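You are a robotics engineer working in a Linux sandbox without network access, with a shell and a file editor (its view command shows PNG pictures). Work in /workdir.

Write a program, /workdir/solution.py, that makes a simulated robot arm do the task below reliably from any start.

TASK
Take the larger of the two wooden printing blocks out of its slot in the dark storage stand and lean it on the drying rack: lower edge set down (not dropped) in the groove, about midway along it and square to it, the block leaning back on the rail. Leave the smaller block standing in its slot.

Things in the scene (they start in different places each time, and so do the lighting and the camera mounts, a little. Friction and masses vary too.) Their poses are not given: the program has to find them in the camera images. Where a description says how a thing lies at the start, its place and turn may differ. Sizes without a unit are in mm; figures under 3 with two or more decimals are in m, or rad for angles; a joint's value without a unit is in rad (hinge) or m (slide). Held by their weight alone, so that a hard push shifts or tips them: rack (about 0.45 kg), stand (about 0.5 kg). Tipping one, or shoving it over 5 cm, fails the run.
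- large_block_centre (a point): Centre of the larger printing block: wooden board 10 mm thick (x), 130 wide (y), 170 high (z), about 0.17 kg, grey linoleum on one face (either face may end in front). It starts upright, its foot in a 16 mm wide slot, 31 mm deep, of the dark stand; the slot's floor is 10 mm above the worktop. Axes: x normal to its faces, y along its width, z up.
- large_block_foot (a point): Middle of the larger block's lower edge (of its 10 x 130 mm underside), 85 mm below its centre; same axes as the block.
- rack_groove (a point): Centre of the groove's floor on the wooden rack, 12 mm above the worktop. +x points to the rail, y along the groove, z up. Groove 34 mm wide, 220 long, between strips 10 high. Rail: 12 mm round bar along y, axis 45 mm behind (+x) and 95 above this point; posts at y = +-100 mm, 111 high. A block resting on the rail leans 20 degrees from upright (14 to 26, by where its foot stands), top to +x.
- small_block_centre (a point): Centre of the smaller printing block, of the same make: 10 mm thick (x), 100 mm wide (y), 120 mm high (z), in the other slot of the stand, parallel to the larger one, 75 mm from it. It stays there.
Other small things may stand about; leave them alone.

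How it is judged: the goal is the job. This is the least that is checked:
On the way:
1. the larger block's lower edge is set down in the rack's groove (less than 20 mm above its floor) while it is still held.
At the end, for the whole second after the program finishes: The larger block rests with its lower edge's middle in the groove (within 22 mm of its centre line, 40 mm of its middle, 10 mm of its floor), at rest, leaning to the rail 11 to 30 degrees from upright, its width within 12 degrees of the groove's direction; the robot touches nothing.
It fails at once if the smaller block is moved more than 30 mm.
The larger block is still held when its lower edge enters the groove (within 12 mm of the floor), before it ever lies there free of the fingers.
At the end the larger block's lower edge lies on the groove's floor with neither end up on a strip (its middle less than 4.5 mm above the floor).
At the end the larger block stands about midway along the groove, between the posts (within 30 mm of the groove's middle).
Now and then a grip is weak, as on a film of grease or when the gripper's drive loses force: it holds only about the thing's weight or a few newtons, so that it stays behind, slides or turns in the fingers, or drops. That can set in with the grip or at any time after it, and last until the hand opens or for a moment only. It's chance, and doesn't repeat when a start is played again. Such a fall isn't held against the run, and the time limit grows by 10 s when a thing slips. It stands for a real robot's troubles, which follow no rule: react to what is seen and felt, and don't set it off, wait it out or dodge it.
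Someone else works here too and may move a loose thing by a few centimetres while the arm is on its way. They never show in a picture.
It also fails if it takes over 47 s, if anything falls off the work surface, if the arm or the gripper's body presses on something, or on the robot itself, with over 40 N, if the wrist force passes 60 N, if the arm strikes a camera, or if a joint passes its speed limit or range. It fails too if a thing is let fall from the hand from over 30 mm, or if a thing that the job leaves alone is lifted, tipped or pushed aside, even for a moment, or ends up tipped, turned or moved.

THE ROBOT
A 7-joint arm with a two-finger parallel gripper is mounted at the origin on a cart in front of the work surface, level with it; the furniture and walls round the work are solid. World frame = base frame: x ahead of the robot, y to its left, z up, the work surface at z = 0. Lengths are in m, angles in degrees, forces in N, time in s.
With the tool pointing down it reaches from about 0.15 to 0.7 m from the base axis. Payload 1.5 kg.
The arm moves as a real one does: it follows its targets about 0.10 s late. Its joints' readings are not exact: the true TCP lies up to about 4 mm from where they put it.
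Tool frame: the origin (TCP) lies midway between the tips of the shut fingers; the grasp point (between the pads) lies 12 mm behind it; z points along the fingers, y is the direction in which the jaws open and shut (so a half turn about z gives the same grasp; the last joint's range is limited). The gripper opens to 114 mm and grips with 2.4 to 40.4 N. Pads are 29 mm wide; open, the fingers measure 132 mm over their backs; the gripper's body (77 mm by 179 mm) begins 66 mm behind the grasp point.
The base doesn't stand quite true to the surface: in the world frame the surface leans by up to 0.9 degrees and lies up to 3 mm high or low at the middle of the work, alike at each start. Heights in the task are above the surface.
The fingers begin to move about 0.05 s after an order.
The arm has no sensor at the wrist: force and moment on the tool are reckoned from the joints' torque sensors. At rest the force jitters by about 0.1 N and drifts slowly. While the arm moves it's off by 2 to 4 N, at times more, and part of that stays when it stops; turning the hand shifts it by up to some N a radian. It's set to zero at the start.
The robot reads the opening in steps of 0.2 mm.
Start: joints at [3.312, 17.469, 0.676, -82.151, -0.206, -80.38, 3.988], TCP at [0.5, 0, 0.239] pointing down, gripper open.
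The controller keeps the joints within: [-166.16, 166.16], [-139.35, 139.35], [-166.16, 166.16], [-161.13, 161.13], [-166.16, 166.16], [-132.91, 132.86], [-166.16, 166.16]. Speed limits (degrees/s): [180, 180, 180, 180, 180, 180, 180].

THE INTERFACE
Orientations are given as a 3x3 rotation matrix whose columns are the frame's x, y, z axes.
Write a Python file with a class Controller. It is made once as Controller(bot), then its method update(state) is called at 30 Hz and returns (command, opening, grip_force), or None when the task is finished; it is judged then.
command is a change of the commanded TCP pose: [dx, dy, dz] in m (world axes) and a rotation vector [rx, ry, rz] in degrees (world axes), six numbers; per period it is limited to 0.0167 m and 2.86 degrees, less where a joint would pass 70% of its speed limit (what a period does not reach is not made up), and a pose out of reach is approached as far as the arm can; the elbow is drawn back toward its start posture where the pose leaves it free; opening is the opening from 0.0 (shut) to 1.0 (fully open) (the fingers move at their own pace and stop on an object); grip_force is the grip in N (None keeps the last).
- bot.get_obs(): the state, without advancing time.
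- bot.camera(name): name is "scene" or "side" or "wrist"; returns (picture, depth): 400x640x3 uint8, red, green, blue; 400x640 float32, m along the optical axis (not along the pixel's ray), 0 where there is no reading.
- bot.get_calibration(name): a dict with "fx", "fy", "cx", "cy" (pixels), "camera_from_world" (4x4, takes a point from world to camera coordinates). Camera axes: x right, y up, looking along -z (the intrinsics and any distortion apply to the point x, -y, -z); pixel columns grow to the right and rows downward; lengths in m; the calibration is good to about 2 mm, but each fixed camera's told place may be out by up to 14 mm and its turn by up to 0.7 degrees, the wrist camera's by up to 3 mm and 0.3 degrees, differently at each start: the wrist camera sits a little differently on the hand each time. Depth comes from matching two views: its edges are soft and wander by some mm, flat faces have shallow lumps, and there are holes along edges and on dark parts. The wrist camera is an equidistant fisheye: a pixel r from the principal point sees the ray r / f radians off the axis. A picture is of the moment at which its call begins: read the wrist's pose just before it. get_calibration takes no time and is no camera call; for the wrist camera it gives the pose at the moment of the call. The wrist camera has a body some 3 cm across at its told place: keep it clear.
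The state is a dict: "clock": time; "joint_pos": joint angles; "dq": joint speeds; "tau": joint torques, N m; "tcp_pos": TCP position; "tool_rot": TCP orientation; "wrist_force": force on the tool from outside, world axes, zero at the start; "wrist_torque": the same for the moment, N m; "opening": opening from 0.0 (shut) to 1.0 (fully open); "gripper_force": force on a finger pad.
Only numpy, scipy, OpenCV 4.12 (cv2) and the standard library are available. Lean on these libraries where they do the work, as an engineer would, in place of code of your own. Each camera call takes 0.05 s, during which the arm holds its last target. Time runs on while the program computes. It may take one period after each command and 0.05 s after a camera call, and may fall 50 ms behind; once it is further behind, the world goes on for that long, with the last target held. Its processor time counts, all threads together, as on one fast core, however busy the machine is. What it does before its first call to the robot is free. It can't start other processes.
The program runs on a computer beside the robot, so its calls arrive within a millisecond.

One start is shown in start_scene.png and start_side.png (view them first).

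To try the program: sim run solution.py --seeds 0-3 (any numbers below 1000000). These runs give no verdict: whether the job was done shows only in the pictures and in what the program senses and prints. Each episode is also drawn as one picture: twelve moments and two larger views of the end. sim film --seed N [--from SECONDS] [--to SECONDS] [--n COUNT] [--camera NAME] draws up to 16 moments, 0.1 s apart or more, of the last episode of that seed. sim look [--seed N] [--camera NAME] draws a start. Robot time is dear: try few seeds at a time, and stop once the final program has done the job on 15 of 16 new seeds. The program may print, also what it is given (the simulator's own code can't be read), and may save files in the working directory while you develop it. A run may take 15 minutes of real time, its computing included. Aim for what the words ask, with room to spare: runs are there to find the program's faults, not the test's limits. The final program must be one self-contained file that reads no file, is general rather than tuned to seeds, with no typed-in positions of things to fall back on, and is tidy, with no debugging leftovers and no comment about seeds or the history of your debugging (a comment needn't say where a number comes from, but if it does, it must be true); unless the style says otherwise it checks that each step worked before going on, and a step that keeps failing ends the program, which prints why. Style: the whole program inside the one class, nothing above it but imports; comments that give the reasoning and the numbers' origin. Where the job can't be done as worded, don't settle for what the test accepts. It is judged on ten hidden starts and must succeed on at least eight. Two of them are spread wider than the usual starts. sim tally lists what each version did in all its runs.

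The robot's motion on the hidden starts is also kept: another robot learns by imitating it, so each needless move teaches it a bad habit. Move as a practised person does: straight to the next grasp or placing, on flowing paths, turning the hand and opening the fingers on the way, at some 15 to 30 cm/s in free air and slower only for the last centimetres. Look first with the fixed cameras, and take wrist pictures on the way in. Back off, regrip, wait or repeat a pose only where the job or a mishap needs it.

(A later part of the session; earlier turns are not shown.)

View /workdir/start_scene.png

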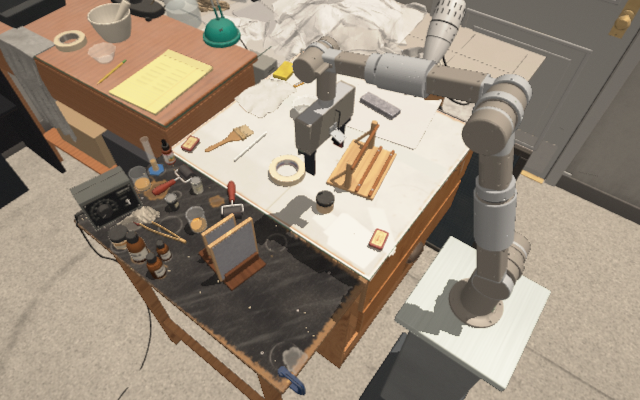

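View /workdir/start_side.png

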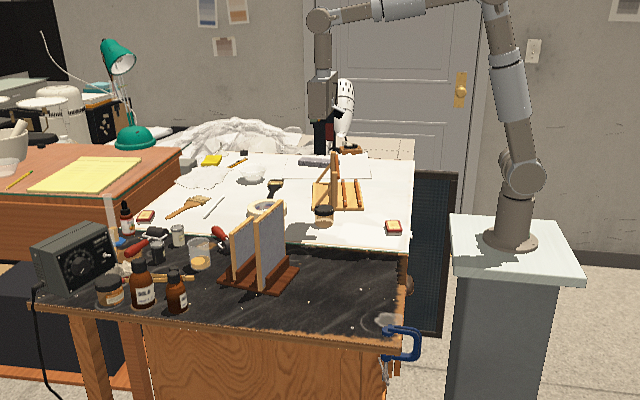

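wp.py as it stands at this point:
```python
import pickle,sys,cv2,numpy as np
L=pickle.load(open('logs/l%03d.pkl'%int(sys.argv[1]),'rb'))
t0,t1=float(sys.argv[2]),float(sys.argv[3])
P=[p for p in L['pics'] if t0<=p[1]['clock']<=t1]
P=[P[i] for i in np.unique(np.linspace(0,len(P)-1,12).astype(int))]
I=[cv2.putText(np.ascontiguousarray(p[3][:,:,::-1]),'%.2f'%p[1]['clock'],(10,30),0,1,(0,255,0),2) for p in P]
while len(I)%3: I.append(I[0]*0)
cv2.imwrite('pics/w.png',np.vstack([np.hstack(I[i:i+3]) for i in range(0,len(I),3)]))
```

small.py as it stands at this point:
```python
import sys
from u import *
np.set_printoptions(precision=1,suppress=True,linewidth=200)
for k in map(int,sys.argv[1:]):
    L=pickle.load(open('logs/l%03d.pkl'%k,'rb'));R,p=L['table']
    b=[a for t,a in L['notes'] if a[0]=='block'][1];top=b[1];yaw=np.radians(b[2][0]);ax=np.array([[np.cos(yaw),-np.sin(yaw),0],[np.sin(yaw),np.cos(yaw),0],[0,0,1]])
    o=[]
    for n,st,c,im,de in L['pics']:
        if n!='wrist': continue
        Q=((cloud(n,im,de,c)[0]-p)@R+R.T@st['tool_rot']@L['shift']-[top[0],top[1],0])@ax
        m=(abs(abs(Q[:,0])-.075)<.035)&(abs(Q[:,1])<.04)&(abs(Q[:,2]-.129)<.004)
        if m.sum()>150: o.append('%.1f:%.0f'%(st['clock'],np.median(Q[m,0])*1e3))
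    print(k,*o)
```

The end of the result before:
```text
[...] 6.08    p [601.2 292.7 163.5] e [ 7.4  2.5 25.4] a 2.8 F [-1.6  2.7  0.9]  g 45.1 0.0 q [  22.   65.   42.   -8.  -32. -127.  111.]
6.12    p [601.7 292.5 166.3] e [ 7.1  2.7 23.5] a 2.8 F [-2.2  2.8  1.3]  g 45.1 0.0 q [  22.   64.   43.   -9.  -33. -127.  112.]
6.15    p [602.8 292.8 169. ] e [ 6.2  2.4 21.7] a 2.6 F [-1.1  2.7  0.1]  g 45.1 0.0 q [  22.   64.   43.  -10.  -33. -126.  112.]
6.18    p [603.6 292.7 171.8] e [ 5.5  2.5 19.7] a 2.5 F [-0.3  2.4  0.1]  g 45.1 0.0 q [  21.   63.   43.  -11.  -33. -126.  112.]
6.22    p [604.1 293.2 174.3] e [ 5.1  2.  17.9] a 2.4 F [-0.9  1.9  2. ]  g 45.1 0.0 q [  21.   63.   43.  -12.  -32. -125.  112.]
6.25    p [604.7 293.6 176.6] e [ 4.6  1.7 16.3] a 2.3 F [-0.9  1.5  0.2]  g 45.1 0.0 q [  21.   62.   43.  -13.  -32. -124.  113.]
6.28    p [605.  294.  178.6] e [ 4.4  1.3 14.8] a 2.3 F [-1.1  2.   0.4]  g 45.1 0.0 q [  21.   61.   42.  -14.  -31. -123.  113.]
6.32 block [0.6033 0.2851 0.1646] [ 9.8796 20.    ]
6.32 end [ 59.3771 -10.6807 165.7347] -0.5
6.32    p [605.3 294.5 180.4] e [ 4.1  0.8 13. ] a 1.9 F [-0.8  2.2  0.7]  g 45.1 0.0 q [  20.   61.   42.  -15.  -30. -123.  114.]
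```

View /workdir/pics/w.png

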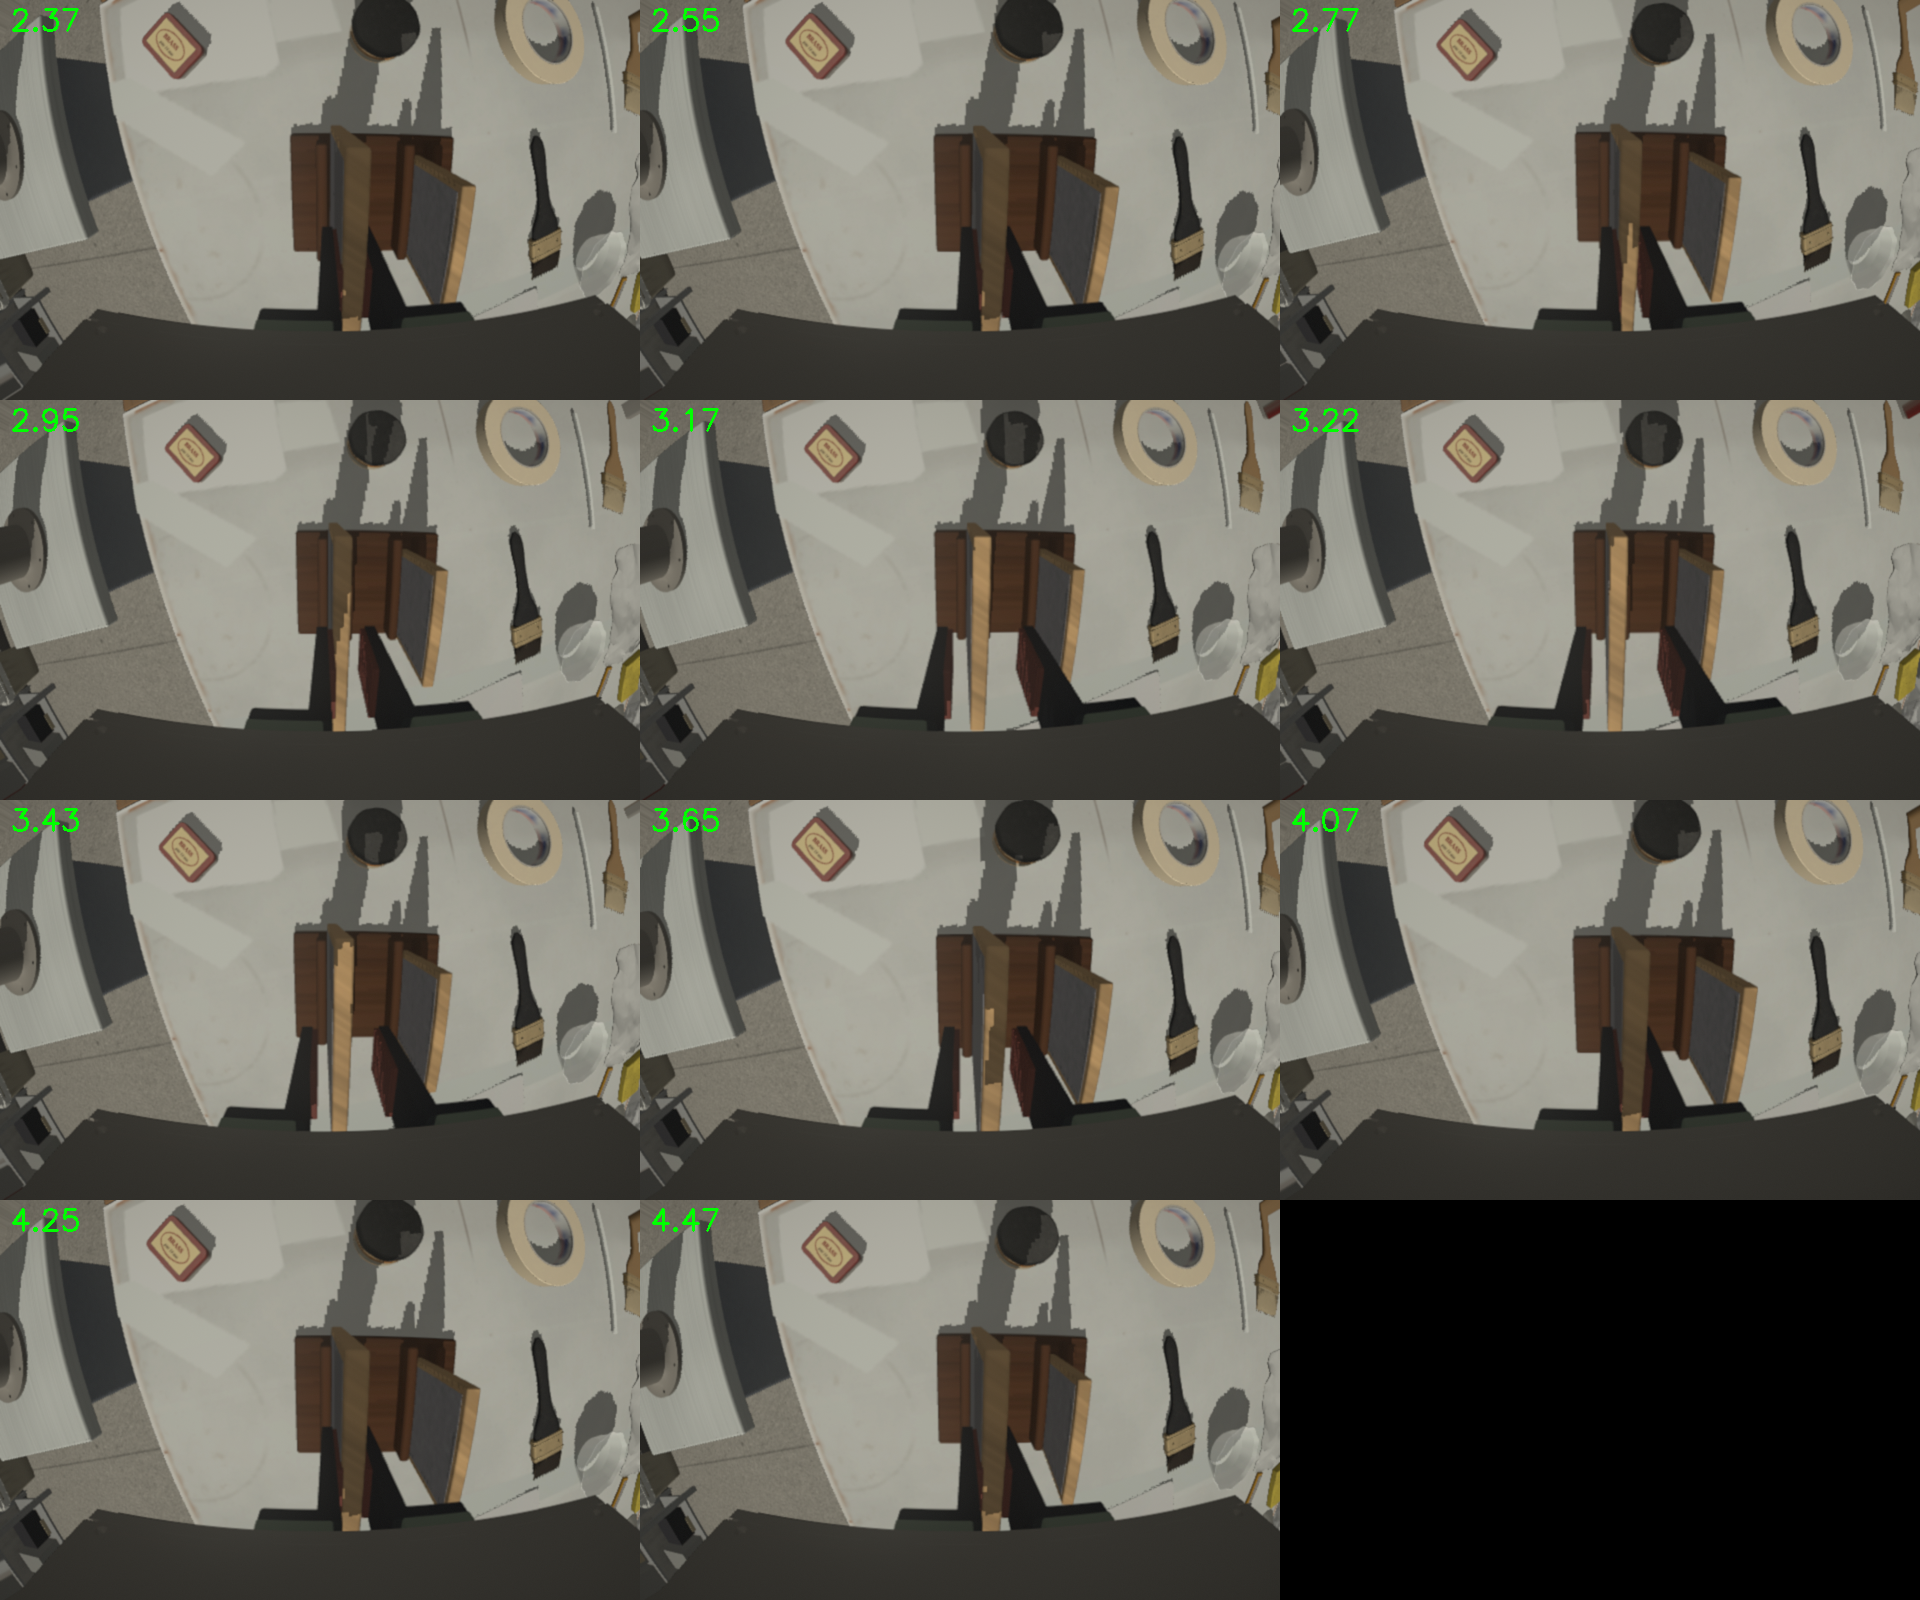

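```bash
cd /workdir; sed -i 's/yaw=np.radians(b\[2\]\[0\])/yaw=np.radians(b[2][0])/' small.py; python3 small.py 17; python3 wp.py 17 4.5 8.5
```

View /workdir/pics/w.png

View /workdir/pics/film_30_20.png

```text
17 0.1:72 0.3:72 0.5:73 0.7:72 0.9:72 1.1:72 1.4:71 1.6:71 1.8:71 2.0:71 2.4:71 2.5:71 2.8:71 3.0:71 3.2:71 3.2:71 3.4:71 3.6:71 4.1:70 4.2:71 4.5:59 4.7:55 4.9:56 5.1:56
```

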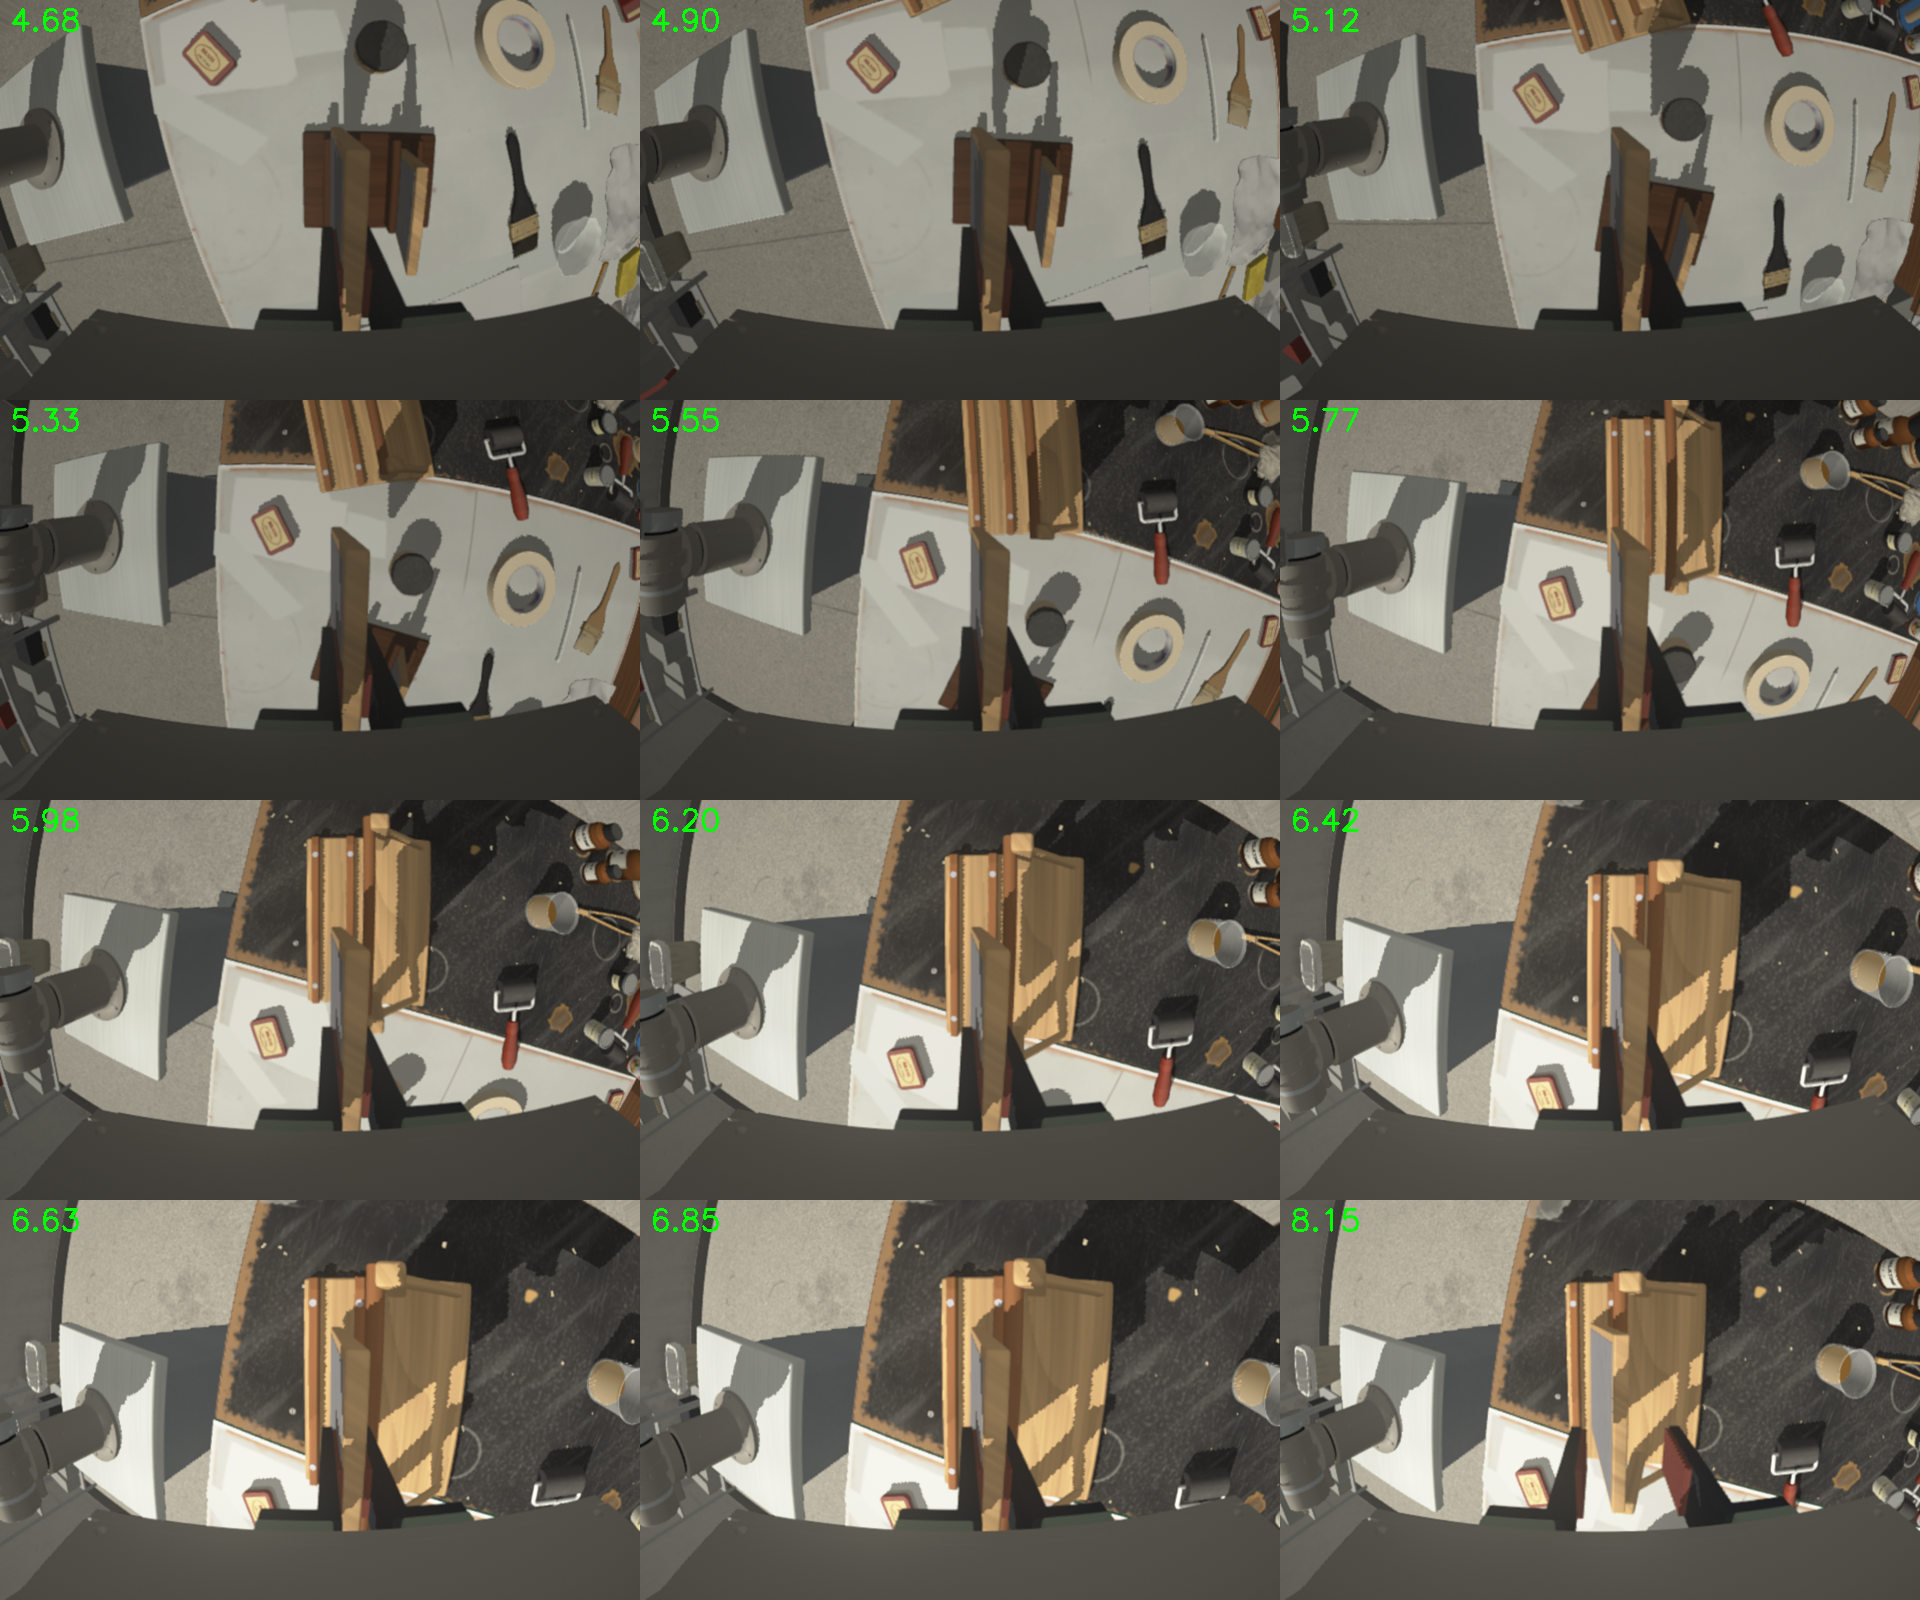

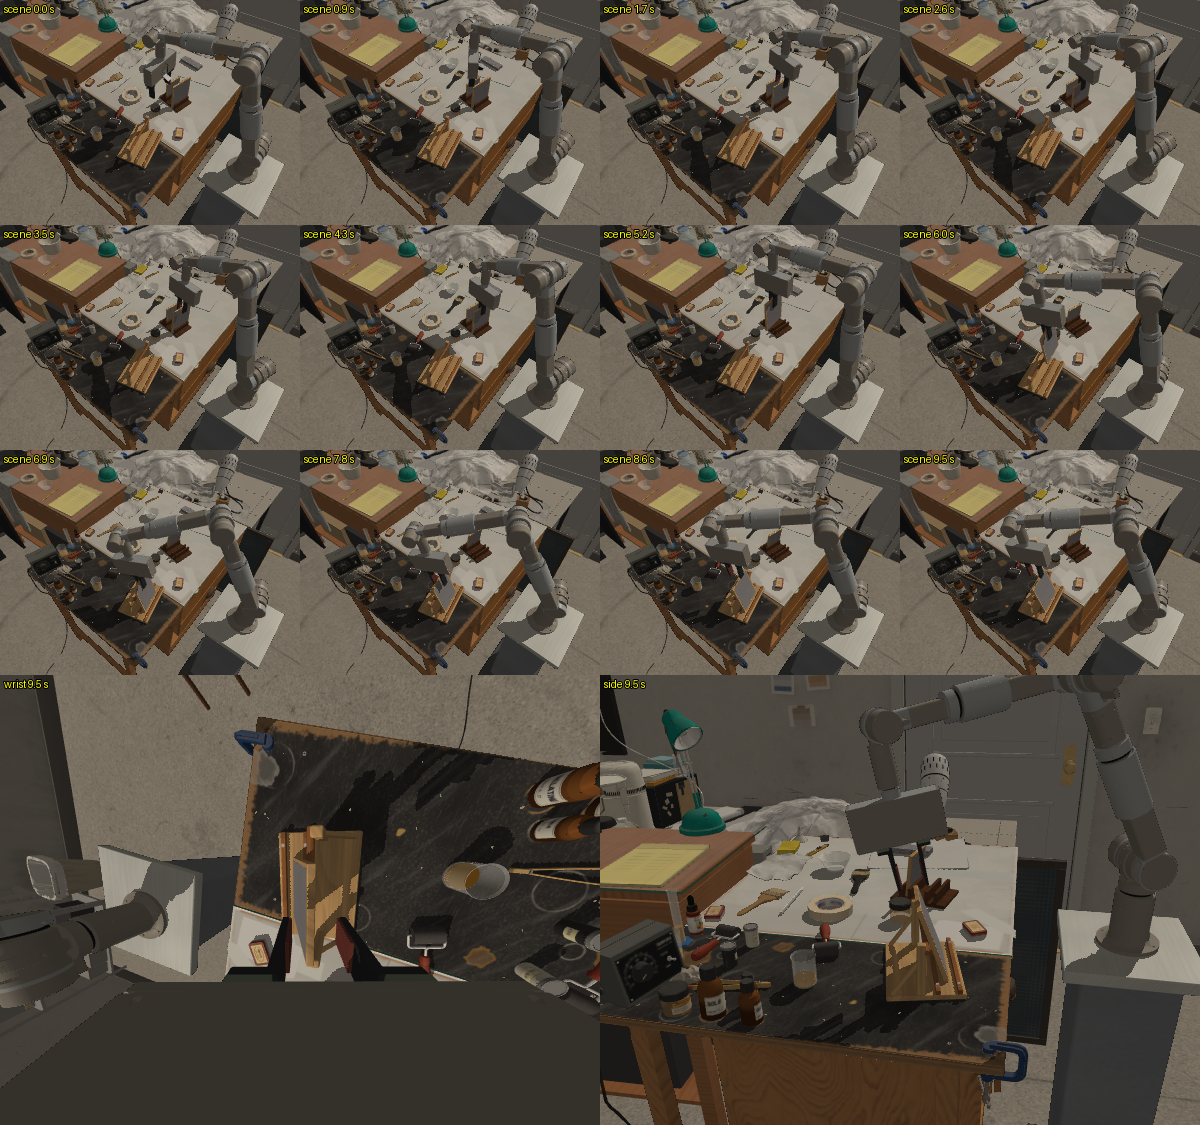

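```bash
cd /workdir; cat > wan.py <<'E'
import pickle,sys,numpy as np
np.set_printoptions(precision=1,suppress=True,linewidth=220,sign=' ')
for k in map(int,sys.argv[1:]):
    L=pickle.load(open('logs/l%03d.pkl'%k,'rb'))
    for t0 in [t for t,a in L['notes'] if a[0]=='carry']:
        i0=[i for i,s in enumerate(L['steps']) if s[0]['clock']>=t0-1e-6][0]-2
        S=[s[0] for s in L['steps'][i0:i0+17]]
        F=np.array([s['tcp_pos']+s['tool_rot'][:,2]*.12 for s in S]);R,p=L['table'];B=[a for t,a in L['notes'] if a[0]=='block' and t<t0][-1]
        yaw=np.radians(B[2][0]);n=np.array([np.cos(yaw),np.sin(yaw),0]);n*=np.sign(n[0]);G=(F-p)@R
        print(k,'r %.2f'%np.hypot(*F[0,:2]),'n',(G-B[1])@n*1e3)
        if len(sys.argv)<4:
            print('   z',(G-G[0])[:,2]*1e3); q=np.array([s['joint_pos'] for s in S]);print((q-q[0]).T[[1,3,5]].round(2)*10)
E
python3 wan.py 9 10 11 12 13 14 15 16 17 19 20; python3 wan.py 9 12
```

```text
9 r 0.53 n [ 0.2 -0.4 -0.7 -0.7 -0.7 -0.7 -0.7 -4.5 -4.2 -3.6 -3.5 -3.3 -3.4 -3.3 -3.2 -3.5 -3.4]
10 r 0.45 n [ 0.8  0.4  0.4  0.3  0.3  0.3 -0.4 -4.  -3.3 -2.7 -2.7 -2.7 -3.1 -3.1 -2.9 -3.  -2.5]
11 r 0.51 n [-0.1 -0.5 -0.7 -0.8 -0.8 -0.8 -0.9 -4.4 -3.8 -3.7 -3.9 -3.8 -3.7 -3.6 -3.5 -3.9 -3.7]
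12 r 0.50 n [ 1.3  0.8  0.8  0.9  0.8  0.9  0.4 -3.2 -2.6 -2.8 -2.8 -2.6 -2.3 -2.1 -2.6 -3.  -2.9]
13 r 0.50 n [ 1.1  0.9  1.   0.9  1.   0.2 -1.3 -1.1 -0.3 -0.7 -0.8 -0.9 -0.1  0.  -0.8 -1.4 -1.7]
14 r 0.45 n [ 1.5  1.4  1.4  1.4  1.4  1.3  0.3 -2.9 -3.1 -3.  -2.9 -2.9 -2.3 -2.2 -3.5 -4.5 -5. ]
15 r 0.57 n [ 1.1  0.7  0.3  0.4  0.4  0.3  0.3 -3.4 -2.8 -1.9 -1.1 -1.  -1.5 -1.6 -1.5 -1.4 -1.5]
16 r 0.54 n [ 1.   0.7  0.5  0.5  0.5  0.5  0.3 -2.3 -1.3 -1.4 -1.8 -1.9 -1.3 -0.9 -1.1 -1.9 -2.4]
17 r 0.51 n [ 0.9  0.8  1.1  1.   1.  -0.  -1.9 -3.7 -3.  -2.  -1.2 -1.  -1.1 -0.7 -0.4  0.1  1. ]
17 r 0.50 n [ 0.4  0.9  1.7  1.6  1.5  0.8 -0.1 -3.5 -3.5 -3.5 -3.5 -3.5 -3.3 -3.5 -4.7 -5.6 -5.9]
19 r 0.48 n [-0.6 -0.6 -0.7 -0.8 -0.8 -0.7 -1.2 -4.4 -4.  -4.4 -4.2 -4.  -4.3 -4.3 -4.2 -4.4 -4.2]
20 r 0.69 n [ 2.3  1.8  1.3  1.3  1.3  1.2  1.2 -2.8 -2.8 -1.8 -0.5 -0.1 -0.8 -0.8 -0.8 -0.4 -0.3]
9 r 0.53 n [ 0.2 -0.4 -0.7 -0.7 -0.7 -0.7 -0.7 -4.5 -4.2 -3.6 -3.5 -3.3 -3.4 -3.3 -3.2 -3.5 -3.4]
   z [ 0.  -0.3 -0.3 -0.4 -0.4 -0.3 -0.2  5.9  9.4 14.  19.3 24.9 41.5 47.3 54.7 63.4 72.1]
[[   0.     0.    -0.1   -0.2   -0.3   -0.6   -1.    -5.    -6.8   -9.2  -12.   -14.8  -22.6  -24.8  -27.5  -30.8  -33.9]
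 [   0.    -0.3   -0.3   -0.1   -0.1   -0.3   -0.6    3.9    7.    11.    15.8   20.8   36.5   42.6   50.7   60.    69.3]
 [   0.    -0.5   -1.1   -1.6   -1.7   -1.6   -1.6  -15.6  -19.6  -25.   -32.   -39.4  -62.6  -70.7  -81.9  -94.6 -106.8]]
12 r 0.50 n [ 1.3  0.8  0.8  0.9  0.8  0.9  0.4 -3.2 -2.6 -2.8 -2.8 -2.6 -2.3 -2.1 -2.6 -3.  -2.9]
   z [ 0.  -0.1 -0.2 -0.2 -0.2 -0.1 -0.1  5.6  8.9 13.3 18.4 23.7 40.  45.6 53.  61.6 70.1]
[[   0.     0.     0.    -0.    -0.1   -0.1    0.    -2.9   -4.5   -6.9   -9.6  -12.3  -20.2  -22.5  -25.2  -28.3  -30.8]
 [   0.    -0.1   -0.1   -0.1   -0.1   -0.     0.3    5.6    8.9   13.    17.6   22.6   38.3   44.2   52.6   62.3   72.6]
 [   0.    -0.5   -0.6   -0.8   -0.9   -1.    -2.1  -16.1  -20.4  -27.2  -34.5  -41.9  -65.1  -73.3  -85.4  -99.2 -113.1]]
```

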